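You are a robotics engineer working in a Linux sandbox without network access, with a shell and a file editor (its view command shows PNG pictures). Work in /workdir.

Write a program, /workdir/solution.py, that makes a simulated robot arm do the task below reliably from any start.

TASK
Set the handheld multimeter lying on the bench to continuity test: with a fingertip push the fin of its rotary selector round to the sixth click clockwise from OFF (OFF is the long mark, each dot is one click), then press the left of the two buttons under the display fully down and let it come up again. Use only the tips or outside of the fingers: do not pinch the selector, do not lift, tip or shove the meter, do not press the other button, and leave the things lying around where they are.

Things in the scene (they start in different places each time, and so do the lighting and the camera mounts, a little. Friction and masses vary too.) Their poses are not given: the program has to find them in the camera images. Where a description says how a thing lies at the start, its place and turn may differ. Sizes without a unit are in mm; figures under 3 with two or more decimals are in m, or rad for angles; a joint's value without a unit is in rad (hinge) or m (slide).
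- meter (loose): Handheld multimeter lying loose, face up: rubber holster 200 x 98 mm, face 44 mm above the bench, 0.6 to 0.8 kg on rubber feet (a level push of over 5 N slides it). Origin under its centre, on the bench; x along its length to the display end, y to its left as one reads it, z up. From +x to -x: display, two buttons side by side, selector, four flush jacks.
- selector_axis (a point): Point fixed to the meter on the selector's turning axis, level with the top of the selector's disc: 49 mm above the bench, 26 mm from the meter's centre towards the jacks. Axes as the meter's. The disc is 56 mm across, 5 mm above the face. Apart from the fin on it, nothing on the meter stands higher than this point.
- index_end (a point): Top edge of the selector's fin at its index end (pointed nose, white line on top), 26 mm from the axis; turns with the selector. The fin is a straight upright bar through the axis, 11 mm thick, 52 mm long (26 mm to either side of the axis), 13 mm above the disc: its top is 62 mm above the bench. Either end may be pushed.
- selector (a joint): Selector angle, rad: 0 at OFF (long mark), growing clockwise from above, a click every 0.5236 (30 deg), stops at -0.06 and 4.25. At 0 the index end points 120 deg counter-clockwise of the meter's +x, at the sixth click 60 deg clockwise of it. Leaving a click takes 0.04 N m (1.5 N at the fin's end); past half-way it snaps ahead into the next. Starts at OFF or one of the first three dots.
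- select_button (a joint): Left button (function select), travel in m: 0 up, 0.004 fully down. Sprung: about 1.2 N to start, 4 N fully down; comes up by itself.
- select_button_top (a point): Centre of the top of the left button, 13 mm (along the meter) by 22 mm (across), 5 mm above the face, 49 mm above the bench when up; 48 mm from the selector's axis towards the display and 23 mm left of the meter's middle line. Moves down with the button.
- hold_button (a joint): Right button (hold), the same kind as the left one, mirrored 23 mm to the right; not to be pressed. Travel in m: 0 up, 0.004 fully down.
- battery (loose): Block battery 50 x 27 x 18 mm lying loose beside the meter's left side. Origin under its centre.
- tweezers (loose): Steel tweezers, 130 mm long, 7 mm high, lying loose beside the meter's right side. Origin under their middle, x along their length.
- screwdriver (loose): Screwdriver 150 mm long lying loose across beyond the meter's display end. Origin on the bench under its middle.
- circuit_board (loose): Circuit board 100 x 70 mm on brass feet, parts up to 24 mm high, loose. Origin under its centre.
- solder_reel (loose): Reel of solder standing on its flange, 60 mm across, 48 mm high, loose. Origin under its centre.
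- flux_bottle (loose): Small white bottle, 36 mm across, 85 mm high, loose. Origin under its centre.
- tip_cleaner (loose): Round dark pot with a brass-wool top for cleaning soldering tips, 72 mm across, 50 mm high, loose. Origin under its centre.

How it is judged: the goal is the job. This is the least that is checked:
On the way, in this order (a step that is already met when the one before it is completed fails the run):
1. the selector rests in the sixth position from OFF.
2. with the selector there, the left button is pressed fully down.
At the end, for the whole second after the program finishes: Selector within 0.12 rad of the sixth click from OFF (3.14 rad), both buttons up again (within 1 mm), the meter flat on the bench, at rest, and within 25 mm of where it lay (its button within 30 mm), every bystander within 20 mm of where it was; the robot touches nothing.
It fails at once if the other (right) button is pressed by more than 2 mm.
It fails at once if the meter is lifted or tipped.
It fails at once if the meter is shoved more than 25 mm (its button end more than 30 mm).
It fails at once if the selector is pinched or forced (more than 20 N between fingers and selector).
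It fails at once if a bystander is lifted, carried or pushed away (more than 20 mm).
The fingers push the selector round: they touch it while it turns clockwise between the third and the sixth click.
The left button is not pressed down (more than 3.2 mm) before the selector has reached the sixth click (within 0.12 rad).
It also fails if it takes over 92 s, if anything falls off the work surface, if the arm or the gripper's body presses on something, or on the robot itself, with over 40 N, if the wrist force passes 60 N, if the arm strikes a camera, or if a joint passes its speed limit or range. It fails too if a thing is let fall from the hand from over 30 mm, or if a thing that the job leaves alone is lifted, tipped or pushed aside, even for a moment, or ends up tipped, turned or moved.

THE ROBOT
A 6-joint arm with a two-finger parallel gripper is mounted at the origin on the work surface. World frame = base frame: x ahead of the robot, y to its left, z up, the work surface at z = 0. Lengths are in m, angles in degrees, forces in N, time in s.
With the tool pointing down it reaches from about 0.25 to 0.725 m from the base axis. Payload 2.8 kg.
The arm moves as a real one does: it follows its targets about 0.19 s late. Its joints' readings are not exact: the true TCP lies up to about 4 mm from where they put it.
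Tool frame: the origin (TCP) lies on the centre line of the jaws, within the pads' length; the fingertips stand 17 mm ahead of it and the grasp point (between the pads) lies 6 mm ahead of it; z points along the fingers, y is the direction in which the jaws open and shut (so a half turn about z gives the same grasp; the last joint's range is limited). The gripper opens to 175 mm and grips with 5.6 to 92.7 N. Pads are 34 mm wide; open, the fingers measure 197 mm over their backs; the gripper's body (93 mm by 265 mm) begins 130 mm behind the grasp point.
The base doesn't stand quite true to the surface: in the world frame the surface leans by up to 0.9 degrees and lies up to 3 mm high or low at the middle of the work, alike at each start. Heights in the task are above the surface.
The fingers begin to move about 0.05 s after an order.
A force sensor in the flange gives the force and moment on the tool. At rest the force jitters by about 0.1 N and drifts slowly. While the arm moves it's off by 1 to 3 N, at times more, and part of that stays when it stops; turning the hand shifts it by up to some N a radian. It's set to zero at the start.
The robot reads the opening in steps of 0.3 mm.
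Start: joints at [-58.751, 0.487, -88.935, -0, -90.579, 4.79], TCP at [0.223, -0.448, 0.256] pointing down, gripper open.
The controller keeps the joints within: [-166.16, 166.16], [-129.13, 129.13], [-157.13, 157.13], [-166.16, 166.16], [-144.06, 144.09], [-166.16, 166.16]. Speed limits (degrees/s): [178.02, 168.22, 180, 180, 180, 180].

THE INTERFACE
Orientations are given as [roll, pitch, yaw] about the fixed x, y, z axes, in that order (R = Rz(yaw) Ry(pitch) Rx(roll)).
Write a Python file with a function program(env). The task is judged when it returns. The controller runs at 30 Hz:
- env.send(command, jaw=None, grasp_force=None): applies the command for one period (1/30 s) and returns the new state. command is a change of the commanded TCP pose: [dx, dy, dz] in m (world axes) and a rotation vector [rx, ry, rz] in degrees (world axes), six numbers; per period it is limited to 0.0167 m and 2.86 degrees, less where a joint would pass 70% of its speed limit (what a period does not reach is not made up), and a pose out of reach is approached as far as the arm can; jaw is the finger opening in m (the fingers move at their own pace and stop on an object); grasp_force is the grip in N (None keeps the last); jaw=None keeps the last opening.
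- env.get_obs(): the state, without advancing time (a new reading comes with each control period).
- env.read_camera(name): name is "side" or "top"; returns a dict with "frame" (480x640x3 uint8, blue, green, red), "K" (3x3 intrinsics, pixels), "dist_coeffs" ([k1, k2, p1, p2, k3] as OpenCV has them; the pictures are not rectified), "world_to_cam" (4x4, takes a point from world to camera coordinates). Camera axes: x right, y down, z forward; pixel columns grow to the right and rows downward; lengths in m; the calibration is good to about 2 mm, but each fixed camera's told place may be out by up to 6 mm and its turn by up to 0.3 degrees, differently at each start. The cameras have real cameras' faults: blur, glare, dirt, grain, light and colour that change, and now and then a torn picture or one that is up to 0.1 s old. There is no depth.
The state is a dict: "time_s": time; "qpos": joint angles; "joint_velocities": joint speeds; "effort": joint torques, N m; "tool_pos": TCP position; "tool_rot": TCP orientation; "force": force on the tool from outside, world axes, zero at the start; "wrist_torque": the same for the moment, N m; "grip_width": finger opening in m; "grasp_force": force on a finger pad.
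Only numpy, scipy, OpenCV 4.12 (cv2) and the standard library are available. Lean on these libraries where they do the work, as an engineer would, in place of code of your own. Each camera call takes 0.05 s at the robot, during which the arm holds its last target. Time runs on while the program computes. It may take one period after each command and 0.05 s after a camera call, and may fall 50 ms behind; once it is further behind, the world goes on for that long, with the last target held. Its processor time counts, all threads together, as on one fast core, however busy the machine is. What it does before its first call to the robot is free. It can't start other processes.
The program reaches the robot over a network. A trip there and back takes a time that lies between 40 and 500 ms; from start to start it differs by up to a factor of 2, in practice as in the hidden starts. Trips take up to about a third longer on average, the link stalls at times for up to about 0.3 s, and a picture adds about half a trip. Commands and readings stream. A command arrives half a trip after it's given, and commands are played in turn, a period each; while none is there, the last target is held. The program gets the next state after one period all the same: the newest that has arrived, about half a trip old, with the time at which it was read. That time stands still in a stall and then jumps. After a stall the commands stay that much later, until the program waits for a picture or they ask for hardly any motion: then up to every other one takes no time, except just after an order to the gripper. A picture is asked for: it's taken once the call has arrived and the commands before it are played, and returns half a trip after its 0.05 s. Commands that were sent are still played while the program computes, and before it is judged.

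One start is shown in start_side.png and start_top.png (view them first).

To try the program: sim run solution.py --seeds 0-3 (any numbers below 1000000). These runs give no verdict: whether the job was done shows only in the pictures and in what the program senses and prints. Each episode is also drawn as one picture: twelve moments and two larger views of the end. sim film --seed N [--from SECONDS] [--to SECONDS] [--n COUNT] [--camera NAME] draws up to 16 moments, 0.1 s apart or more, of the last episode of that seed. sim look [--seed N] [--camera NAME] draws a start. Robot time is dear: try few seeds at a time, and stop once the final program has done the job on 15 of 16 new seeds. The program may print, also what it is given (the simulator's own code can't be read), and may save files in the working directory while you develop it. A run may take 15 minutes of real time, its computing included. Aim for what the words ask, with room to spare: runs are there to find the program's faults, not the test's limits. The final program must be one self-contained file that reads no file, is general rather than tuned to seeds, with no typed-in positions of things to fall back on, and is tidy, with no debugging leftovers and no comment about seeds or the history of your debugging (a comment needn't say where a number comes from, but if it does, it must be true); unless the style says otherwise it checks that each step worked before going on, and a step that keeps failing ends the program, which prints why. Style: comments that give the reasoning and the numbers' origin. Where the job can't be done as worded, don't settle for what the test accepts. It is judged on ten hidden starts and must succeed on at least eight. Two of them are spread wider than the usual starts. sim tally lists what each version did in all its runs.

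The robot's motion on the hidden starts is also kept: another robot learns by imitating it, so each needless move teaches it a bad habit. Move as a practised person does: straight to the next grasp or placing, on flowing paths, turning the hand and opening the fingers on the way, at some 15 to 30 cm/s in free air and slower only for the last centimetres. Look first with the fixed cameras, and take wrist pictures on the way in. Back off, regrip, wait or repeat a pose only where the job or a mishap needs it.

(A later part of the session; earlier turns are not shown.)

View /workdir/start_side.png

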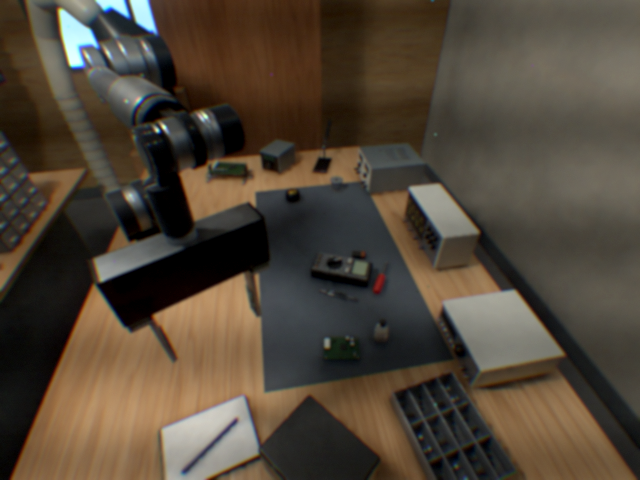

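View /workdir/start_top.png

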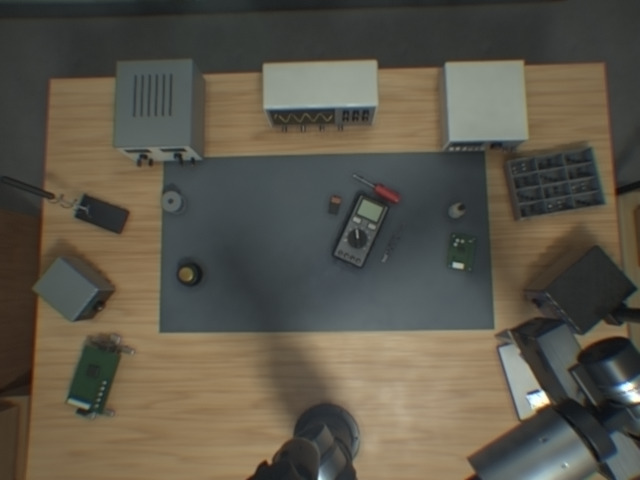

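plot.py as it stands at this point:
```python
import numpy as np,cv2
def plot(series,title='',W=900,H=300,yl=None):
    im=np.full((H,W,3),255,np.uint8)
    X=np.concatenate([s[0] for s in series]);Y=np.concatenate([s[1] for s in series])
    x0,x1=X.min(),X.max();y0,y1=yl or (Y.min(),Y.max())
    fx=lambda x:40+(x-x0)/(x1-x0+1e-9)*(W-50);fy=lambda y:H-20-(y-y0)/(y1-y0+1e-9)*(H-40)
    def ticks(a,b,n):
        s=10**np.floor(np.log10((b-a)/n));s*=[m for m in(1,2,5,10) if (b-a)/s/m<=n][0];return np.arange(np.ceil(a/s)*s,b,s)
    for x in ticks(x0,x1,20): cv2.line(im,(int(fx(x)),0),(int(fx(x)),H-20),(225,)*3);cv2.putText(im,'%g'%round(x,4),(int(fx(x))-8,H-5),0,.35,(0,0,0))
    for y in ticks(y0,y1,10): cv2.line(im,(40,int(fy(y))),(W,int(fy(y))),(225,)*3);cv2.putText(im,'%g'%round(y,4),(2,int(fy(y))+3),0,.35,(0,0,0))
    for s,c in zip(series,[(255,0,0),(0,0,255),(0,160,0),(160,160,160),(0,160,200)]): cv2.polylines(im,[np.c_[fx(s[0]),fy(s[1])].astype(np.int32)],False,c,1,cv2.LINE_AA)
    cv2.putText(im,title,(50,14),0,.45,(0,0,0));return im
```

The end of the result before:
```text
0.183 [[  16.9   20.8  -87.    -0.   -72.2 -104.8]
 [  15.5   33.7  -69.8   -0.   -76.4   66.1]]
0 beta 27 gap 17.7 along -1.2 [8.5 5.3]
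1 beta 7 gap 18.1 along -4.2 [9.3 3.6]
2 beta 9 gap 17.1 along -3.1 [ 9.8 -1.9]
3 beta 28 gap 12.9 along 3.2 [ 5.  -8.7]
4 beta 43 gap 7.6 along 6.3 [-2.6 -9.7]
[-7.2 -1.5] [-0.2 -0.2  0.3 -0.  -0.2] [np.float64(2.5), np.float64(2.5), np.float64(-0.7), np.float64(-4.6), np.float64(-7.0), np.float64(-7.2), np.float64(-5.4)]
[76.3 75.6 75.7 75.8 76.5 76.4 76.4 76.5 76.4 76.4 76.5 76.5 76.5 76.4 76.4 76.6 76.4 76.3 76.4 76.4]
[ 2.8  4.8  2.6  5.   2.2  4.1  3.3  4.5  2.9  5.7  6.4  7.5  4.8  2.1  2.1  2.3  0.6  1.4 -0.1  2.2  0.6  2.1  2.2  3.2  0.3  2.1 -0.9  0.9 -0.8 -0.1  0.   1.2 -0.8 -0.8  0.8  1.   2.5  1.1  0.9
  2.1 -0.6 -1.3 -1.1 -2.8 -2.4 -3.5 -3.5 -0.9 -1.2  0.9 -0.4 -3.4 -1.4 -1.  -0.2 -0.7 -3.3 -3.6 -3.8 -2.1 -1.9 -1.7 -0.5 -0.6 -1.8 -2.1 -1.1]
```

```bash
cd /workdir; cat > solution.py <<'E'
"""Set a multimeter to continuity: push its selector to the sixth click, press the left button.

The fixed cameras give the meter's pose and the click the selector starts in. Their errors and
the arm's add up to some 10 mm, but the last click forgives only about 5 mm. So the rest is done
by feel: the back of the shut fingers pushes the fin's square tail end round, and each time it
meets the fin in a new click, that contact counts the click and corrects the place of the axis.
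The corrected axis also aims the press on the button.

Readings arrive up to most of a second after the command that caused them. Near contact the
command is therefore never let further ahead of what has been felt than is harmless.

Units are m, s, N and rad. A pose is [x, y, z, yaw] of the fingertips, the hand pointing down.
"""
import cv2
import numpy as np

DT = 1 / 30
UP = np.array([0.0, 0.0, 1.0, 0.0])

# The meter, from the task's description.
FACE_Z, BUTTON_Z, FIN_Z = 0.044, 0.049, 0.062
AXIS_X = -0.026
FIN_REACH, FIN_HALF_THICK = 0.026, 0.0055
CLICK = np.radians(30)
OFF_HEADING = np.radians(120)
POSITIONS, GOAL = 9, 6                    # the stop at 4.25 rad leaves clicks 0 to 8
BUTTON_TRAVEL, BUTTON_FULL_N, BUTTON_RATE = 0.004, 4.0, 700.0   # (4 - 1.2) N over 4 mm

# The robot. The first two are from its description, the others were measured on it.
TIP_AHEAD = 0.017                         # fingertips beyond the TCP
WRIST_LIMIT = np.radians(162)             # last joint, 4 degrees inside its range
SHOULDER_OFFSET = 0.042                   # the arm's plane passes this far beside the base axis
FINGER_BACK = 0.0104                      # centre line to a shut finger's back, at the tip
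SENSOR_LEVER = 0.25                       # force sensor to fingertips
BENCH_Z = 0.0035                          # bench under the work, by touch; alike at each start

# The push.
PUSH_Z = 0.055                            # 6 mm above disc and buttons, 7 mm below the fin's top
HOVER_Z = 0.110                           # clears the tallest loose thing (85 mm)
RUN_UP = 0.018                            # land this far behind the fin: well over the 10 mm error
OVERHANG = 0.003                          # fin's corner to the middle of the 34 mm wide finger
TURN_SPEED = np.radians(45)               # 2 cm/s at the fin's end, 20 readings to a click
# The finger's back is turned ahead of the fin, so that it bears on the fin's very end, where the
# force is least (1.5 N; 5 N slides the meter). The run-up is straight and uses up some of this.
LEAD, FIRST_LEAD = np.radians(13), np.radians(22)
# The fin was measured to snap ahead 20 degrees into a click; the finger stops 7 degrees later.
STOP_SHORT = np.radians(3)

# The press: aimed 3 mm inside the button's centre, so the finger's corners miss the holster's rim.
PRESS_AT = (0.049, 0.020)                 # from the selector's axis, in the meter's axes


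class StepFailed(Exception):
    """A step did not do what it should; the message says why."""


class FinMissed(StepFailed):
    """The finger passed the fin's place without feeling it."""


def unit(heading):
    return np.array([np.cos(heading), np.sin(heading)])


def in_frame(heading, x, y):
    """World vector of (x, y) given in axes turned by heading."""
    return x * unit(heading) + y * unit(heading + np.pi / 2)


# ---------------------------------------------------------------- seeing

def plan_view(shot, centre, heading, half_size, step, z):
    """Grey picture of the level plane z above the bench; columns run along heading."""
    x, y = np.meshgrid(*(np.arange(-h, h + step / 2, step) for h in half_size))
    xy = centre + in_frame(heading, x[..., None], y[..., None])
    to_cam = shot["world_to_cam"]
    points = np.dstack([xy, np.full(x.shape, z + BENCH_Z)]).reshape(-1, 3)
    pixels = cv2.projectPoints(points, cv2.Rodrigues(to_cam[:3, :3])[0], to_cam[:3, 3],
                               shot["K"], shot["dist_coeffs"])[0]
    grey = cv2.cvtColor(shot["frame"], cv2.COLOR_BGR2GRAY).astype(np.float32)
    return cv2.remap(grey, pixels.reshape(*x.shape, 2).astype(np.float32), None,
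                     cv2.INTER_CUBIC, borderMode=cv2.BORDER_REPLICATE)


def meter_drawing(half_size, step, blur):
    """The meter from above, without its fin. All in mm here.

    Holster, disc and buttons have their given sizes; the other sizes and the grey levels were
    read off an average of top pictures.
    """
    x, y = np.meshgrid(*(np.arange(-h, h + 0.25, 0.5) for h in half_size))
    image = np.full(x.shape, 90, np.float32)
    boxes = [(0, 0, 200, 98, 35), (0, 0, 187, 85, 115),                # holster, face
             (62.5, 0, 55, 71, 60), (62.5, 0, 46, 62, 165),            # bezel, display
             (22, 23, 18, 27, 80), (22, -23, 18, 27, 80),              # buttons' surrounds
             (22, 23, 13, 22, 190), (22, -23, 13, 22, 190)]            # buttons
    for cx, cy, length, width, grey in boxes:
        image[(abs(x - cx) <= length / 2) & (abs(y - cy) <= width / 2)] = grey
    discs = [(-26, 0, 28, 58)] + [(-81, cy, 7, 95) for cy in (-27, -9, 9, 27)]   # selector, jacks
    discs += [(*((-26, 0) + 34 * unit(OFF_HEADING - k * CLICK)), 2, 200) for k in range(POSITIONS)]
    for cx, cy, radius, grey in discs:
        image[np.hypot(x - cx, y - cy) <= radius] = grey
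    return cv2.GaussianBlur(image, (0, 0), 2 * blur)[::2 * step, ::2 * step].copy()


def search_meter(shot):
    """Rough centre and heading: the best match of the drawing anywhere within the arm's reach."""
    middle, step = np.array([0.5, 0.0]), 0.004
    view = cv2.GaussianBlur(plan_view(shot, middle, 0, (0.32, 0.48), step, FACE_Z), (0, 0), 0.6)
    drawing = meter_drawing((104, 52), 4, 3.5)
    view_mid, drawing_mid = ((np.array(im.shape[::-1]) - 1) / 2 for im in (view, drawing))
    side = int(np.hypot(*view.shape))
    matches = []
    for degrees in range(0, 360, 6):      # 3 degrees off moves the meter's ends by about a pixel
        turn = cv2.getRotationMatrix2D(tuple(view_mid), degrees, 1)
        turn[:, 2] += side / 2 - view_mid
        turned = cv2.warpAffine(view, turn, (side, side), borderMode=cv2.BORDER_REFLECT)
        inside = cv2.warpAffine(np.ones(view.shape, np.uint8), turn, (side, side))
        scores = cv2.matchTemplate(turned, drawing, cv2.TM_CCOEFF_NORMED)
        col, row = drawing_mid.astype(int)
        _, score, _, corner = cv2.minMaxLoc(scores, inside[row:-row, col:-col])
        pixel = cv2.invertAffineTransform(turn) @ [*(corner + drawing_mid), 1]
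        matches.append((score, middle + (pixel - view_mid) * step, np.radians(degrees)))
    return max(matches, key=lambda match: match[0])[1:]


def fit_meter(shot, centre, heading, blur):
    """Centre, heading and correlation of the drawing fitted to a fraction of a pixel."""
    half, view_half = np.array([96, 46]), np.array([124, 74])
    view = plan_view(shot, centre, heading, view_half / 1000, 0.002, FACE_Z)
    warp = np.float32(np.c_[np.eye(2), (view_half - half) / 2])
    try:
        score, warp = cv2.findTransformECC(
            meter_drawing(half, 2, blur), view, warp, cv2.MOTION_EUCLIDEAN,
            (cv2.TERM_CRITERIA_COUNT | cv2.TERM_CRITERIA_EPS, 50, 1e-5), None, 1)
    except cv2.error:                     # raised when the fit does not converge
        return centre, heading, 0.0
    shift = (2 * warp @ [*(half / 2), 1] - view_half) / 1000
    return centre + in_frame(heading, *shift), heading + np.arctan2(warp[1, 0], warp[0, 0]), score


def read_selector(shot, axis, heading):
    """The click whose direction holds the white line on the fin, or None if that is unclear."""
    contrast = []
    for click in range(POSITIONS):
        along = heading + OFF_HEADING - click * CLICK
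        strip = plan_view(shot, axis + 0.014 * unit(along), along, (0.009, 0.005), 0.001, FIN_Z)
        contrast.append(strip[4:7].mean() - strip[[0, -1]].mean())
    second, best = np.sort(contrast)[-2:]
    return int(np.argmax(contrast)) if best > max(10, 2 * second) else None


def sight_weight(shot, centre):
    """Weight of a camera's fix on the level plane: it tells nothing along its line of sight."""
    ray = np.linalg.inv(shot["world_to_cam"])[:3, 3] - [*centre, FACE_Z]
    return np.eye(2) - np.outer(ray[:2], ray[:2]) / (ray @ ray)


def look(env):
    """The selector's axis, the meter's heading and the selector's click, from the cameras."""
    for _ in range(4):                    # a picture may be torn or spoilt by glare
        top = env.read_camera("top")
        centre, heading, score = fit_meter(top, *search_meter(top), blur=2.5)
        click = read_selector(top, centre + AXIS_X * unit(heading), heading)
        if score > 0.65 and click is not None:
            break
    else:
        raise StepFailed("the top camera does not show the meter and its selector clearly")
    # The side camera is too blurred to read the selector, but its mounting error is independent.
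    side = env.read_camera("side")
    other, _, score = fit_meter(side, centre, heading, blur=4.0)
    if score > 0.7 and np.linalg.norm(other - centre) < 0.025:
        w_top, w_side = sight_weight(top, centre), sight_weight(side, centre)
        centre = centre + np.linalg.solve(w_top + w_side, w_side @ (other - centre))
    return centre + AXIS_X * unit(heading), heading, click


# ---------------------------------------------------------------- moving

class Arm:
    """Keeps the commanded pose and every distinct reading."""

    def __init__(self, env):
        self.env = env
        self.readings = [env.get_obs()]
        self.pose = self.felt_pose(self.readings[0])

    @staticmethod
    def felt_pose(reading):
        return np.r_[reading["tool_pos"], np.radians(reading["tool_rot"][2])] - TIP_AHEAD * UP

    def step(self, pose):
        """Command the pose for a period, fingers shut. True if a new reading has come."""
        change, self.pose = pose - self.pose, pose
        reading = self.env.send([*change[:3], 0, 0, np.degrees(change[3])], jaw=0.0, grasp_force=30)
        fresh = reading["time_s"] > self.readings[-1]["time_s"]
        if fresh:
            self.readings.append(reading)
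        return fresh

    def flow(self, *legs):
        """Move through legs of (goal, start time, duration); overlapping legs round the corners."""
        origin = self.pose
        changes = np.diff([origin] + [leg[0] for leg in legs], axis=0)
        starts, durations = np.array([leg[1:] for leg in legs]).T
        for i in range(1, int(np.ceil(max(starts + durations) / DT)) + 1):
            self.step(origin + ease((i * DT - starts) / durations) @ changes)

    def travel_time(self, goal):
        """Duration for 25 cm/s and 60 degrees/s on average (peak 80; the controller allows 86)."""
        change = goal - self.pose
        return max(np.linalg.norm(change[:3]) / 0.25, abs(change[3]) / np.radians(60), 0.6)

    def force_up(self, count):
        return np.mean([reading["force"][2] for reading in self.readings[-count:]])


def ease(fraction):
    """Progress 0..1 at a steady speed, with a smooth ramp in the first and last quarter."""
    def ramp(x):
        x = np.clip(x, 0, 0.25)
        return x / 2 - np.sin(4 * np.pi * x) / (8 * np.pi)

    f = np.clip(fraction, 0, 1)
    return (ramp(f) + np.clip(f - 0.25, 0, 0.5) + ramp(0.25) - ramp(1 - f)) / 0.75


def yaw_range(xy):
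    """Yaws the hand can take at xy: pointing down, yaw = first joint - last joint."""
    first_joint = np.arctan2(xy[1], xy[0]) + np.arcsin(SHOULDER_OFFSET / np.linalg.norm(xy))
    return first_joint - WRIST_LIMIT, first_joint + WRIST_LIMIT


# ---------------------------------------------------------------- turning the selector

class Push:
    """One push of the selector from its present click to the goal.

    Holds the geometry and a Kalman estimate of the axis. Angles named `turn` are the selector's,
    counted from the starting click in the direction of the push.
    """

    def __init__(self, axis, heading, click, z, hand_yaw):
        self.axis, self.z = axis, z
        self.covariance = np.eye(2) * 0.004 ** 2      # cameras and arm together
        self.sense = 1 if click < GOAL else -1        # clockwise, unless it has gone too far
        self.clicks = abs(GOAL - click)
        self.end = self.clicks * CLICK - STOP_SHORT
        self.tail = heading + OFF_HEADING + np.pi - click * CLICK
        self.felt = 0                                 # contacts so far, one for each click left
        self.misfit = 0.0                             # worst surprise, in standard deviations
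        self.loads = []                               # push force at each reading
        self.rest = self.peak = 0.0                   # force before and during the last click
        self.snapped = False
        self.last_pose = None

        # Either finger's back will do: take the one that asks least of the wrist's range, and
        # of equals the nearest. What is still lacking (about 12 degrees an end) changes the lead.
        low, high = yaw_range(axis)
        ends = self.tail - self.sense * np.array([FIRST_LEAD, self.end + LEAD])

        def cost(flip):
            return np.abs(ends + flip - np.clip(ends + flip, low, high)).max(), abs(ends[0] + flip - hand_yaw)

        self.flip = min(np.pi * np.arange(-6, 7), key=cost)

    def forward(self, heading):
        """Direction of the push at a point lying in that heading from the axis."""
        return self.sense * unit(heading - np.pi / 2)

    def corner(self, turn):
        """The corner of the fin's tail on which the finger bears."""
        tail = self.tail - self.sense * turn
        return self.axis + FIN_REACH * unit(tail) - FIN_HALF_THICK * self.forward(tail)

    def pose(self, turn, lead=LEAD):
        """Hand pose that touches the fin at that turn."""
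        corner = self.corner(turn)
        yaw = np.clip(self.tail - self.sense * (turn + lead) + self.flip, *yaw_range(corner))
        face = yaw - self.flip
        return np.r_[corner + OVERHANG * unit(face) - FINGER_BACK * self.forward(face), self.z, yaw]

    def run_up_direction(self):
        """The way the corner first moves (12 degrees outward) and a little more outward still.

        Friction then helps the fin round; a finger that slips inward tends to jam it.
        """
        return np.r_[self.forward(self.tail + self.sense * np.radians(17)), 0, 0]

    def feel(self, reading):
        """Take in a reading. True if it shows the finger meeting the fin in the next click."""
        pose, before = Arm.felt_pose(reading), self.last_pose
        self.last_pose = pose
        normal = self.forward(pose[3] - self.flip)
        # The moment over the long lever gives the sideways force to 0.05 N, several times better
        # than the force reading. Its zero wanders as the hand turns, so only quick rises count.
        moment = reading["wrist_torque"]
        self.loads.append(normal @ [moment[1], -moment[0]] / SENSOR_LEVER)
        load = self.loads[-1]
        if self.felt:
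            self.peak = max(self.peak, load)
            self.snapped |= load - self.rest < 0.4 * (self.peak - self.rest)
        if self.felt == self.clicks or len(self.loads) < 5 or pose[2] > FIN_Z + BENCH_Z:
            return False

        gap = normal @ (self.corner(self.felt * CLICK) - pose[:2]) - FINGER_BACK
        variance = normal @ self.covariance @ normal
        due = gap < 0.002 or (self.snapped and gap < 2.5 * np.sqrt(variance) + 0.001)
        quiet = min(self.loads[-5:-1])
        if load - quiet < 0.5 or (self.felt and not due):       # a click rises by 1.2 N or more
            return False

        # Contact was made within the last reading's travel, which a stalled link can stretch.
        stride = abs(normal @ (pose - before)[:2])
        surprise = -(gap + stride / 2 + 0.0005)       # the arm yields 0.5 mm before 0.5 N shows
        variance += 0.0005 ** 2 + stride ** 2 / 12
        gain = self.covariance @ normal / variance
        self.axis = self.axis + gain * surprise
        self.covariance = (self.covariance - np.outer(gain, gain) * variance
                           + np.eye(2) * 0.0003 ** 2)           # the meter may creep on its feet
        if self.felt:
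            self.misfit = max(self.misfit, abs(surprise) / np.sqrt(variance))
        self.felt += 1
        self.rest, self.peak, self.snapped = quiet, load, False
        return True


def land_behind_fin(arm, push):
    """Fly in, shutting and turning the hand on the way, and come down at the run-up's start."""
    landing = push.pose(0, FIRST_LEAD) - RUN_UP * push.run_up_direction()
    hover = np.r_[landing[:2], HOVER_Z, landing[3]]
    time = arm.travel_time(hover)
    arm.flow((hover, 0, time), (landing + 0.008 * UP, time - 0.45, 0.65), (landing, time + 0.05, 0.45))


def meet_fin(arm, push):
    """Run straight at the fin until it is felt. Returns how far it has been turned meanwhile."""
    start, direction = arm.pose, push.run_up_direction()
    free_force = arm.force_up(5)
    run = speed = 0.0
    for _ in range(int(6 / DT)):
        reached = direction @ (Arm.felt_pose(arm.readings[-1]) - start)
        if reached > 2 * RUN_UP:
            raise FinMissed("the finger did not meet the fin")
        # At most 12 mm ahead of the last reading, so less than one click (14 mm) is pushed blind.
        speed = np.clip((reached + 0.012 - run) / 0.1, 0, min(speed + 0.004, TURN_SPEED * FIN_REACH))
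        run += speed * DT
        if arm.step(start + run * direction) and push.feel(arm.readings[-1]):
            return (direction @ (arm.pose - push.pose(0, FIRST_LEAD))) / FIN_REACH
        if arm.force_up(2) - free_force > 7:
            raise StepFailed("the finger came down on something")
    raise StepFailed("the arm does not follow its commands")


def push_round(arm, push, turn):
    """Follow the fin round from that turn, feeling for each click."""
    blend = arm.pose - push.pose(turn)    # each change of plan is blended in, not jumped to
    waited = 0.0
    while push.felt < push.clicks or turn < push.end or np.linalg.norm(blend[:2]) > 0.0005:
        # Go no more than 27 degrees past a contact that has yet to be felt.
        limit = push.end if push.felt == push.clicks else (push.felt + 1) * CLICK - STOP_SHORT
        advance = np.clip(limit - turn, 0, TURN_SPEED * DT)
        turn += advance
        waited = 0.0 if advance > 0 else waited + DT
        if waited > 1.5:
            raise StepFailed(f"only {push.felt} of {push.clicks} clicks were felt")
        blend *= 0.88                     # gone in about half a click
        planned = push.pose(turn)
        if arm.step(planned + blend) and push.feel(arm.readings[-1]):
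            blend += planned - push.pose(turn)
        if min(push.loads[-3:]) - push.rest > 4.5:
            raise StepFailed("the selector resists with enough force to slide the meter")


def turn_selector(arm, push, heading):
    """Push the selector to the goal, hop over the fin to the button, and check the clicks."""
    land_behind_fin(arm, push)
    push_round(arm, push, meet_fin(arm, push))

    # The last click's snap is reported while the hand is already on its way.
    seen = len(arm.readings)
    lifted = arm.pose + 0.018 * UP - np.r_[0.002 * push.forward(arm.pose[3] - push.flip), 0, 0]
    above = above_button(push.axis, heading, arm.pose[3])
    arm.flow((lifted, 0, 0.4), (np.r_[above[:2], lifted[2:]], 0.28, 0.7), (above, 0.75, 0.5))
    for reading in arm.readings[seen:]:
        if Arm.felt_pose(reading)[2] > push.z + 0.003:
            break
        push.feel(reading)
    if not push.snapped:
        raise StepFailed("the selector was not felt to snap into its last click")
    if push.misfit > 4:
        raise StepFailed("the clicks were not felt where they belong")


# ---------------------------------------------------------------- pressing the button

def above_button(axis, heading, yaw):
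    """Pose 7 mm above the left button: more than the arm's 4 mm error."""
    return np.r_[axis + in_frame(heading, *PRESS_AT), BUTTON_Z + BENCH_Z + 0.007, yaw]


def press_button(arm):
    """From just above the button, press it to its stop and let it come up."""
    start = arm.pose
    free_forces, heights, forces = [], [], []
    for _ in range(int(8 / DT)):
        z = Arm.felt_pose(arm.readings[-1])[2]
        if z > start[2] - 0.001 or len(free_forces) < 3:
            free_forces = free_forces[-5:] + [arm.force_up(1)]
        force = arm.force_up(3) - np.median(free_forces)
        heights.append(z)
        forces.append(force)
        if force > BUTTON_FULL_N + 1.5 and np.ptp(heights[-4:]) < 0.0003:
            break
        # The spring's force tells how much travel is left. The command goes at most 1.5 mm below
        # that: the arm follows about 1 mm high, and beyond that the stop takes some 12 N a mm.
        left = np.clip((BUTTON_FULL_N - force) / BUTTON_RATE, 0, BUTTON_TRAVEL)
        room = arm.pose[2] - (z - left - 0.0015)
        creep = 0.001 if np.ptp(heights[-6:]) < 0.0001 and force > 2 else 0.0
        arm.step(arm.pose - np.clip(room / 0.1, creep, 0.012) * DT * UP)
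        if arm.pose[2] < start[2] - 0.022:
            break
    bottom = heights[-1]
    arm.flow((start, 0, 0.4), (np.r_[start[:2], HOVER_Z, start[3]], 0.25, 0.6))

    if forces[-1] < BUTTON_FULL_N:
        raise StepFailed("the finger did not reach the button's stop")
    # Only the button gives way under load; anything rigid pushes back at the very bottom alone.
    travel = max(z for z, force in zip(heights, forces) if force > 1.5) - bottom
    if travel < 0.002:
        raise StepFailed("the finger met something rigid in place of the button")
    print(f"button pressed to its stop with {forces[-1]:.1f} N")


# ---------------------------------------------------------------- the job

def back_off(arm, home):
    """Rise and go back to the start, from where the cameras see the meter."""
    arm.flow((np.r_[arm.pose[:2], HOVER_Z, arm.pose[3]], 0, 0.6), (home, 0.45, arm.travel_time(home)))


def program(env):
    arm = Arm(env)
    home = arm.pose
    push_z = PUSH_Z + BENCH_Z
    for attempt in range(3):              # a try takes up to 20 s of the 92
        if attempt:
            back_off(arm, home)
        try:
            axis, heading, click = look(env)
            print(f"meter's selector at {axis.round(3)}, heading {np.degrees(heading) % 360:.0f}, click {click}")
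            if click == GOAL:
                yaw = heading + np.pi / 2
                above = above_button(axis, heading, yaw - np.pi * round((yaw - home[3]) / np.pi))
                time = arm.travel_time(above)
                arm.flow((np.r_[above[:2], HOVER_Z, above[3]], 0, time), (above, time - 0.3, 1.0))
            else:
                push = Push(axis, heading, click, push_z, home[3])
                turn_selector(arm, push, heading)
                print(f"{push.felt} clicks felt, the axis {(1000 * (push.axis - axis)).round(1)} mm from where it was seen")
            press_button(arm)
            print("done")
            return
        except StepFailed as failure:
            print(f"try {attempt + 1} failed: {failure}")
            if isinstance(failure, FinMissed):
                push_z -= 0.0025          # most likely it passed over the fin
    arm.flow((np.r_[arm.pose[:2], max(HOVER_Z, arm.pose[2]), arm.pose[3]], 0, 0.6))
    print("giving up: the job is not done")
E
cat > tail.py <<'E'

# ---- test wrapper
import pickle,time as _t
_prog=program; _A=[]; _P=[]; _C=[]; _S=[]
_ai=Arm.__init__; _pi=Push.__init__; _st=Arm.step; _pf=Push.feel; _pb=press_button
def _a(s,*a): _ai(s,*a); _A.append(s); s.home=s.pose
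def _p(s,*a): _pi(s,*a); _P.append(s); s.ax0=s.axis; s.ev=[]; s.tr=[]
def _s(s,p): r=_st(s,p); _C.append((s.readings[-1]['time_s'],p)); return r
def _f(s,r):
    x=_pf(s,r); s.tr.append((r['time_s'],s.loads[-1]))
    if x: s.ev.append((r['time_s'],s.axis,s.misfit))
    return x
def _b(arm): arm.tp=arm.readings[-1]['time_s']; _pb(arm)
Arm.__init__=_a;Push.__init__=_p;Arm.step=_s;Push.feel=_f;press_button=_b
class _E:
    def __init__(s,e): s.send=e.send;s.get_obs=e.get_obs;s.e=e
    def read_camera(s,n): x=s.e.read_camera(n);_S.append(x);return x
def program(env):
    _prog(_E(env)); arm=_A[0]; print('end t',arm.readings[-1]['time_s'],'misfit',[round(p.misfit,1) for p in _P])
    n=len(arm.readings)
    g=np.r_[.33,-.25,.2,np.clip(arm.pose[3],-2.5,1.9)];arm.flow((g,0,arm.travel_time(g)))
    for i in range(6): arm.step(arm.pose)
    top=env.read_camera('top');c0,h0,_=fit_meter(_S[0],*search_meter(_S[0]),2.5);c,h,sc=fit_meter(top,c0,h0,2.5)
    print('CHECK click',read_selector(top,c+AXIS_X*unit(h),h),'moved mm',((c-c0)*1e3).round(1),'deg %.1f score %.2f'%(np.degrees(h-h0),sc))
    pickle.dump(dict(R=arm.readings[:n],C=_C,P=[p.__dict__ for p in _P],S=_S,end=top,tp=getattr(arm,'tp',0)),open('data/t_%d.pkl'%_t.time_ns(),'wb'))
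E
cat > off.py <<'E'
import solution as s,pickle,glob,time,numpy as np
for f in sorted(glob.glob('data/g_*')):
    d=pickle.load(open(f,'rb'))
    class E:
        def read_camera(_,n): return d[n][0]
    t=time.process_time();r=s.look(E());t=time.process_time()-t
    c,h,sc=s.fit_meter(d['top'][0],*s.search_meter(d['top'][0]),2.5);c2,_,s2=s.fit_meter(d['side'][0],c,h,4)
    print(r[0].round(4),round(np.degrees(r[1]),1),r[2],'%.2f %.2f t=%.2f'%(sc,s2,t),((c2-c)*1e3).round(1))
E
python off.py
```

```text
[ 0.5885 -0.0461] 83.6 2 0.86 0.91 t=0.58 [-7.  -1.7]
[0.6294 0.1907] 305.1 2 0.94 0.89 t=0.37 [  3.4 -15.7]
[ 0.5307 -0.0267] 72.8 1 0.86 0.89 t=0.35 [ 1.2 -0.9]
[0.5519 0.2579] 241.9 0 0.93 0.77 t=0.36 [-1.9  4.4]
[0.5179 0.0209] 169.4 3 0.94 0.84 t=0.35 [5.8 4.7]
[ 0.6029 -0.0247] 5.3 2 0.94 0.86 t=0.35 [ 0.9 -0.6]
[ 0.6362 -0.058 ] 82.4 1 0.94 0.90 t=0.35 [-0.7 10.9]
[0.5845 0.1131] 258.1 0 0.92 0.88 t=0.35 [-1.4  5.2]
[0.6156 0.0729] 152.8 2 0.93 0.90 t=0.35 [-12.7   1.7]
[0.6262 0.1527] 323.7 1 0.93 0.89 t=0.36 [-3.8 -6.8]
[ 0.5437 -0.0295] 0.5 1 0.93 0.91 t=0.35 [-6.2 -1.4]
[0.7003 0.1161] 207.3 2 0.94 0.88 t=0.35 [-8.6  0.7]
[0.5666 0.057 ] 316.4 3 0.84 0.88 t=0.35 [6.6 4.4]
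[ 0.6699 -0.0327] 265.0 3 0.93 0.91 t=0.35 [-0.  -7.5]
[0.5739 0.0621] 328.3 2 0.94 0.93 t=0.35 [-2.  -3.3]
[0.6768 0.0452] 275.6 2 0.94 0.92 t=0.35 [3.5 4.2]
```

```bash
cd /workdir; python - <<'E'
import pickle,glob,numpy as np
O=[o for f in glob.glob('data/e2_*') for t,q,o in pickle.load(open(f,'rb'))['log']]
q=np.radians([o['qpos'] for o in O]);P=np.array([o['tool_pos'] for o in O])
r=P[:,0]*np.cos(q[:,0])+P[:,1]*np.sin(q[:,0]);l=-P[:,0]*np.sin(q[:,0])+P[:,1]*np.cos(q[:,0]);print(l.mean(),l.std())
a=q[:,1];b=q[:,1]-q[:,2]
A=np.r_[np.c_[np.sin(a),np.sin(b),np.cos(b),1+0*a,0*a],np.c_[np.cos(a),np.cos(b),-np.sin(b),0*a,1+0*a]];B=np.r_[r,P[:,2]]
x=np.linalg.lstsq(A,B)[0];print(x,(A@x-B).std())
for z in(.076,.127):print(np.sqrt((x[0]+np.hypot(x[1],x[2]))**2-(z-x[4])**2)+x[3])
E
cat solution.py tail.py > test.py; sim run test.py --seeds 2,12,5,9
cat > a5.py <<'E'
import pickle,glob,numpy as np,cv2,sys
from plot import plot
rows=[]
for f in sorted(glob.glob('data/t_*'))[-int(sys.argv[1]):]:
    d=pickle.load(open(f,'rb'));R=d['R'];p=d['P'][0];t=np.array([o['time_s'] for o in R]);tr=np.array(p['tr']);g=lambda k:np.array([o[k] for o in R])
    P=g('tool_pos');F=g('force');m=(t>=tr[0,0]-.5)&(t<=tr[-1,0]+.5);v=np.r_[0,np.linalg.norm(np.diff(P,axis=0),axis=1)/np.diff(t)]
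    y=np.radians(g('tool_rot')[:,2])-p['flip'];T=g('wrist_torque');al=(-T[:,1]*np.cos(y)+T[:,0]*np.sin(y))/.25
    ev=np.array([[e[0]+k*1e-3,[0,3,0][k]] for e in p['ev'] for k in range(3)]or[[tr[0,0],0]])
    a=plot([(tr[:,0],tr[:,1]-tr[0,1]),(t[m],al[m]-al[m][15]),(t[m],np.minimum(v[m]*50,3)),(ev[:,0],ev[:,1])],'load, along, speed*50',W=1100,H=280)
    m=t>d['tp']-.7;z=P[:,2]*1e3-17
    b=plot([(t[m],F[m,2]),(t[m],np.minimum(z[m]-50,14))],'Fz, z-50',W=700,H=280)
    rows.append(np.hstack([a,b]));print(np.abs(g('qpos')[:,5]).max().round(),g('qpos')[:,2].max().round(),'bottom %.1f'%z[t>d['tp']].min(),p['axis'].round(3),[((e[1]-p['ax0'])*1e3).round(1).tolist() for e in p['ev']])
cv2.imwrite('pics/z.png',np.vstack(rows))
E
python a5.py 4
```

View /workdir/pics/z.png

```text
-0.04176075184617449 7.171274186906865e-05
[ 3.51022479e-01  4.95349928e-01 -3.37430618e-04  1.13771449e-04
 -1.00834720e-01] 0.00042792143219770454
0.8278069077697104
0.8152443048708179
seed 2: ran (16.62 s, 0.24 s of it while the program computed)
  peaks (forces smoothed over 0.04 s; joint_speed as a share of its limit): {'wrist_N': 12.38, 'joint_speed': 0.31}
  printed:
    meter's selector at [0.627 0.138], heading 208, click 0
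    6 clicks felt, the axis [-7.5  0.3] mm from where it was seen
    button pressed to its stop with 11.2 N
    done
    end t 12.8667 misfit [np.float64(1.3)]
    CHECK click 6 moved mm [0. 0.] deg -0.1 score 0.93
seed 12: ran (15.06 s, 0.38 s of it while the program computed)
  peaks (forces smoothed over 0.04 s; joint_speed as a share of its limit): {'wrist_N': 14.67, 'joint_speed': 0.28}
  printed:
    meter's selector at [ 0.544 -0.03 ], heading 1, click 1
    5 clicks felt, the axis [ 3.  -0.5] mm from where it was seen
    button pressed to its stop with 11.8 N
    done
    end t 11.5583 misfit [np.float64(0.6)]
    CHECK click 6 moved mm [-0.   0.1] deg -0.0 score 0.93
seed 5: ran (18.0 s, 0.23 s of it while the program computed)
  peaks (forces smoothed over 0.04 s; joint_speed as a share of its limit): {'wrist_N': 13.26, 'joint_speed': 0.36}
  printed:
    meter's selector at [0.552 0.258], heading 242, click 0
    6 clicks felt, the axis [-1.6  1. ] mm from where it was seen
    button pressed to its stop with 10.4 N
    done
    end t 13.875 misfit [np.float64(0.7)]
    CHECK click 6 moved mm [0.1 0. ] deg -0.0 score 0.92
seed 9: ran (15.42 s, 0.23 s of it while the program computed)
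  peaks (forces smoothed over 0.04 s; joint_speed as a share of its limit): {'wrist_N': 15.01, 'joint_speed': 0.31}
  printed:
    meter's selector at [0.616 0.073], heading 153, click 2
    4 clicks felt, the axis [0.1 0.6] mm from where it was seen
    button pressed to its stop with 10.6 N
    done
    end t 11.6917 misfit [np.float64(0.5)]
    CHECK click 6 moved mm [ 0.1 -0.1] deg -0.0 score 0.93
seed 2 drawn, picture: /workdir/pics/film_24_2.png
seed 5 drawn, picture: /workdir/pics/film_24_5.png
seed 9 drawn, picture: /workdir/pics/film_24_9.png
seed 12 drawn, picture: /workdir/pics/film_24_12.png
4 run
73.0 -86.0 bottom 47.7 [ 0.547 -0.03 ] [[3.2, -1.2], [3.6, 0.0], [3.6, -0.1], [3.3, -0.4], [3.0, -0.5]]
109.0 -75.0 bottom 47.6 [0.616 0.073] [[-0.1, 0.6], [-0.1, 0.6], [-0.3, 0.6], [0.1, 0.6]]
110.0 -71.0 bottom 48.0 [0.619 0.138] [[-5.1, -3.8], [-7.2, -1.4], [-7.9, -0.2], [-7.8, -0.3], [-7.8, -0.2], [-7.5, 0.3]]
132.0 -77.0 bottom 48.2 [0.55  0.259] [[-0.1, -0.3], [-0.5, -0.2], [-1.0, 0.1], [-1.4, 0.4], [-1.6, 0.7], [-1.6, 1.0]]
```

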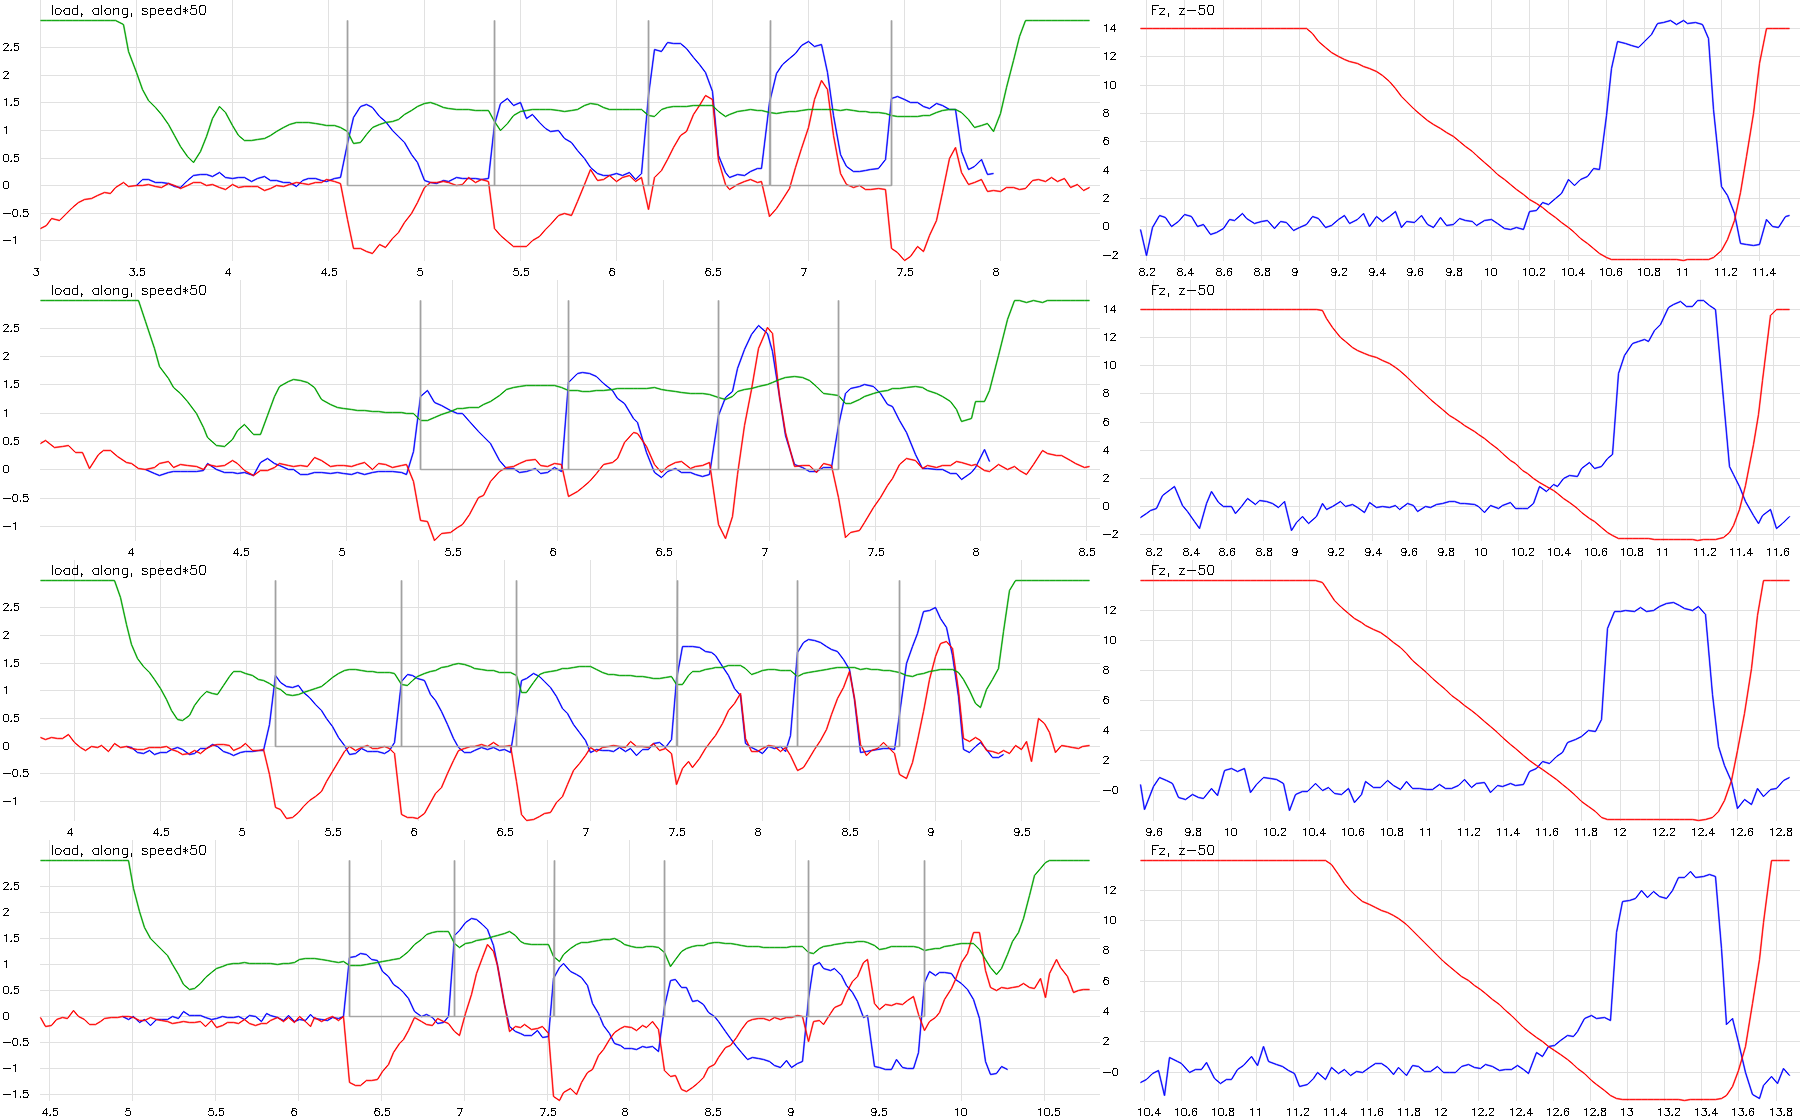

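```bash
cd /workdir; python - <<'E'
s=open('solution.py').read()
def rep(a,b):
    global s
    assert s.count(a)==1,a
    s=s.replace(a,b)
rep('''    for _ in range(4):                    # a picture may be torn or spoilt by glare
        top = env.read_camera("top")
        centre, heading, score = fit_meter(top, *search_meter(top), blur=2.5)
        click = read_selector(top, centre + AXIS_X * unit(heading), heading)
        if score > 0.65 and click is not None:
            break
''','''    last = None
    for _ in range(6):                    # a picture may be torn, so two in a row must agree
        top = env.read_camera("top")
        centre, heading, score = fit_meter(top, *(last[:2] if last else search_meter(top)), blur=2.5)
        click = read_selector(top, centre + AXIS_X * unit(heading), heading)
        clear = score > 0.65 and click is not None        # the meter scores 0.85 to 0.95
        if clear and last and click == last[2] and np.linalg.norm(centre - last[0]) < 0.002:
            break
        last = (centre, heading, click) if clear else None
''')
rep('''The command goes at most 1.5 mm below
        # that: the arm follows about 1 mm high, and beyond that the stop takes some 12 N a mm.''','''The command goes at most 1.1 mm below
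        # that: the arm follows about 0.7 mm high, and then the stop takes some 12 N a mm. Should
        # the finger stall short of a firm press, the command creeps on.''')
rep("left - 0.0015","left - 0.0011")
rep('''def back_off(arm, home):
    """Rise and go back to the start, from where the cameras see the meter."""
    arm.flow((np.r_[arm.pose[:2], HOVER_Z, arm.pose[3]], 0, 0.6), (home, 0.45, arm.travel_time(home)))
''','''def raised(pose):
    return np.r_[pose[:2], max(pose[2], HOVER_Z), pose[3]]


def go_to_button(arm, axis, heading):
    """Fly straight to the button, for when the selector is already seen to be right."""
    across = heading + np.pi / 2
    yaw = across - np.pi * round((across - np.mean(yaw_range(axis))) / np.pi)
    above = above_button(axis, heading, yaw)
    time = arm.travel_time(raised(above))
    arm.flow((raised(above), 0, time), (above, time - 0.3, 1.0))
''')
rep('''        if attempt:
            back_off(arm, home)
''','''        if not np.allclose(arm.pose, home):           # back to where the cameras see the meter
            arm.flow((raised(arm.pose), 0, 0.6), (home, 0.45, arm.travel_time(home)))
''')
rep('''                yaw = heading + np.pi / 2
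                above = above_button(axis, heading, yaw - np.pi * round((yaw - home[3]) / np.pi))
                time = arm.travel_time(above)
                arm.flow((np.r_[above[:2], HOVER_Z, above[3]], 0, time), (above, time - 0.3, 1.0))
''','''                go_to_button(arm, axis, heading)
''')
rep("(np.r_[arm.pose[:2], max(HOVER_Z, arm.pose[2]), arm.pose[3]], 0, 0.6)","(raised(arm.pose), 0, 0.6)")
rep("(np.r_[start[:2], HOVER_Z, start[3]], 0.25, 0.6)","(raised(start), 0.25, 0.6)")
rep('''    hover = np.r_[landing[:2], HOVER_Z, landing[3]]
''','''    hover = raised(landing)
''')
rep('''def raised(pose):
    return np.r_[pose[:2], max(pose[2], HOVER_Z), pose[3]]


''','')
rep('''def yaw_range(xy):''','''def raised(pose):
    """The pose lifted, if need be, clear of everything on the mat."""
    return np.r_[pose[:2], max(pose[2], HOVER_Z), pose[3]]


def yaw_range(xy):''')
open('solution.py','w').write(s)
E
cat > off2.py <<'E'
import solution as s,pickle,glob,numpy as np,cv2
rng=np.random.default_rng(0)
D=[pickle.load(open(f,'rb')) for f in sorted(glob.glob('data/g_*'))]
def tri(a,b,d=D[0]):
    n=lambda c,p:cv2.undistortPoints(np.float64([[p]]),c['K'],c['dist_coeffs'])[0].T
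    X=cv2.triangulatePoints(d['top'][0]['world_to_cam'][:3],d['side'][0]['world_to_cam'][:3],n(d['top'][0],a),n(d['side'][0],b));return (X[:3]/X[3]).T.round(3)
print('psu',tri((183,133),(375,172)),'scope',tri((369,92),(445,238)),'box',tri((520,134),(487,375)))
for name in('blur','dark','bright','glare','smudge'):
    out=[]
    for d in D:
        class E:
            def read_camera(_,n): return d[n][0]
        ref=s.look(E());T=d['top'][0];px=cv2.projectPoints(np.r_[ref[0],.05][None],cv2.Rodrigues(T['world_to_cam'][:3,:3])[0],T['world_to_cam'][:3,3],T['K'],T['dist_coeffs'])[0].ravel()+rng.normal(0,14,2)
        Y,X=np.mgrid[:480,:640];r=np.hypot(X-px[0],Y-px[1])[...,None]
        class F:
            def read_camera(_,n):
                c=dict(d[n][0]);f=c['frame'].astype(np.float32)
                if name=='blur':f=cv2.GaussianBlur(f,(0,0),1.4)
                if name=='dark':f=f*.4+rng.normal(0,4,f.shape)
                if name=='bright':f=f*2.1
                if name=='glare' and n=='top':f=f+130*np.exp(-(r/28)**2)
                if name=='smudge' and n=='top':a=.65*np.exp(-(r/18)**4);f=f*(1-a)+a*50
                c['frame']=np.clip(f,0,255).astype(np.uint8);return c
        try: q=s.look(F());out.append('%.1f%s'%(np.linalg.norm(q[0]-ref[0])*1e3,'' if q[2]==ref[2] else 'WRONG'))
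        except s.StepFailed:
            t=F().read_camera('top');c,h,sc=s.fit_meter(t,*s.search_meter(t),2.5);a=c+s.AXIS_X*s.unit(h);out.append('FAIL(%.2f,%.0f,%s)'%(sc,np.linalg.norm(a-ref[0])*1e3,s.read_selector(t,a,h)))
    print(name,*out)
E
python off2.py
```

```text
psu [[0.806 0.328 0.156]] scope [[ 0.895 -0.149  0.17 ]] box [[ 0.811 -0.562  0.107]]
blur 0.1 0.4 0.7 0.9 0.3 0.5 0.3 0.6 0.5 0.2 0.6 1.0 0.3 0.6 0.2 0.5
dark 0.1 0.0 0.2 0.2 0.1 0.1 0.1 0.0 0.1 0.2 0.1 0.1 0.1 0.1 0.1 0.0
bright 3.3 0.2 0.1 1.4 0.0 0.2 0.1 1.9 FAIL(0.62,6,None) 0.3 0.2 0.1 FAIL(0.22,432,None) 0.3 0.9 2.0
glare FAIL(0.62,2,2) FAIL(0.54,260,None) 0.8 FAIL(0.32,308,4) 0.2 FAIL(0.67,468,None) FAIL(0.32,499,3) 0.9 0.6 FAIL(0.32,322,None) 0.4 0.7 FAIL(0.44,392,None) FAIL(0.63,245,None) 0.4 0.2
smudge 0.1 0.1 0.1 0.3 0.2 0.2 0.2 0.0 0.3 0.1 0.3 0.1 0.2 0.0 0.1 0.1
```

```bash
cd /workdir; python - <<'E'
s=open('solution.py').read()
def rep(a,b):
    global s
    assert s.count(a)==1,a
    s=s.replace(a,b)
rep('''def meter_drawing(''','''def detail(image, step):
    """The picture without what varies over more than some 15 mm: glare, shade and smudges."""
    return image - cv2.GaussianBlur(image, (0, 0), 0.015 / step)


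def meter_drawing(''')
rep('''    x, y = np.meshgrid(*(np.arange(-h, h + 0.25, 0.5) for h in half_size))
    image = np.full(x.shape, 90, np.float32)
''','''    margin = 24                           # of mat, so that the filters treat the edge as in a picture
    x, y = np.meshgrid(*(np.arange(-h - margin, h + margin + 0.25, 0.5) for h in half_size))
    image = np.full(x.shape, 90, np.float32)
''')
rep('''    return cv2.GaussianBlur(image, (0, 0), 2 * blur)[::2 * step, ::2 * step].copy()
''','''    image = detail(cv2.GaussianBlur(image, (0, 0), 2 * blur)[::2 * step, ::2 * step], step / 1000)
    edge = margin // step
    return image[edge:-edge, edge:-edge].copy()
''')
rep('''    view = cv2.GaussianBlur(plan_view(shot, middle, 0, (0.32, 0.48), step, FACE_Z), (0, 0), 0.6)
''','''    view = detail(plan_view(shot, middle, 0, (0.32, 0.48), step, FACE_Z), step)
''')
rep("view = plan_view(shot, centre, heading, view_half / 1000, 0.002, FACE_Z)","view = detail(plan_view(shot, centre, heading, view_half / 1000, 0.002, FACE_Z), 0.002)")
open('solution.py','w').write(s)
E
python off.py; python off2.py; python - <<'E'
import solution as s,pickle,glob,numpy as np,cv2
# best false score: meter painted out
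out=[]
for f in sorted(glob.glob('data/g_*')):
    T=pickle.load(open(f,'rb'))['top'][0];c,h=s.search_meter(T)
    px=cv2.projectPoints(np.r_[c,.05][None],cv2.Rodrigues(T['world_to_cam'][:3,:3])[0],T['world_to_cam'][:3,3],T['K'],T['dist_coeffs'])[0].ravel()
    m=np.zeros((480,640),np.uint8);cv2.circle(m,tuple(map(int,px)),48,1,-1);T['frame']=cv2.inpaint(T['frame'],m,3,cv2.INPAINT_TELEA)
    out.append(s.fit_meter(T,*s.search_meter(T),2.5)[2])
print(np.round(out,2))
E
```

```text
[ 0.5887 -0.0464] 83.6 2 0.82 0.82 t=0.53 [-6.8 -1.8]
[0.6269 0.1947] 305.2 2 0.90 0.00 t=0.51 [0. 0.]
[ 0.5314 -0.0262] 72.8 1 0.91 0.81 t=0.46 [ 1.8 -0.7]
[0.5534 0.2561] 241.9 0 0.92 0.62 t=0.51 [-1.  -0.1]
[0.5178 0.0204] 169.4 3 0.91 0.72 t=0.46 [5.4 3.7]
[ 0.6024 -0.026 ] 5.4 2 0.91 0.74 t=0.53 [-0.1 -3. ]
[ 0.6365 -0.0578] 82.4 1 0.91 0.81 t=0.46 [-0.3 12.3]
[0.5835 0.113 ] 258.1 0 0.90 0.79 t=0.47 [-1.5  5.5]
[0.6153 0.0721] 152.7 2 0.89 0.76 t=0.47 [-13.    1.1]
[0.6265 0.1528] 323.7 1 0.90 0.75 t=0.48 [-3.5 -6.5]
[ 0.5434 -0.029 ] 0.4 1 0.89 0.77 t=0.45 [-6.6 -2. ]
[0.7046 0.1147] 207.3 2 0.90 0.68 t=0.45 [-7.7 -1.1]
[0.5673 0.0569] 316.6 3 0.91 0.73 t=0.45 [6.4 4. ]
[ 0.6688 -0.0321] 265.2 3 0.89 0.79 t=0.46 [-0.7 -7. ]
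[0.5737 0.062 ] 328.4 2 0.91 0.81 t=0.46 [-1.9 -3.9]
[0.6763 0.0455] 275.7 2 0.90 0.78 t=0.46 [3.2 4.9]
psu [[0.806 0.328 0.156]] scope [[ 0.895 -0.149  0.17 ]] box [[ 0.811 -0.562  0.107]]
blur 0.4 0.2 0.4 0.2 0.1 0.2 0.6 0.3 0.2 0.4 0.4 0.2 0.2 0.4 0.2 0.5
dark 0.1 5.2 0.2 0.0 2.8 1.0 0.2 0.1 0.2 0.2 0.1 0.0 0.2 0.0 0.0 0.1
bright 3.2 0.4 0.1 1.0 0.0 1.0 0.1 2.3 FAIL(0.56,6,None) 2.2 0.2 0.2 FAIL(0.61,3,None) 2.3 1.3 2.1
glare 0.0 0.1 0.0 0.1 0.0 0.1 0.1 0.0 0.1 0.0 0.0 0.1 0.1 0.0 0.0 0.0
smudge 0.0 0.0 0.0 0.1 0.0 0.1 0.1 0.0 0.0 0.1 0.0 0.2 0.1 0.0 0.1 0.0
[0.24 0.   0.22 0.35 0.38 0.25 0.46 0.22 0.35 0.38 0.44 0.31 0.31 0.41
 0.45 0.38]
```

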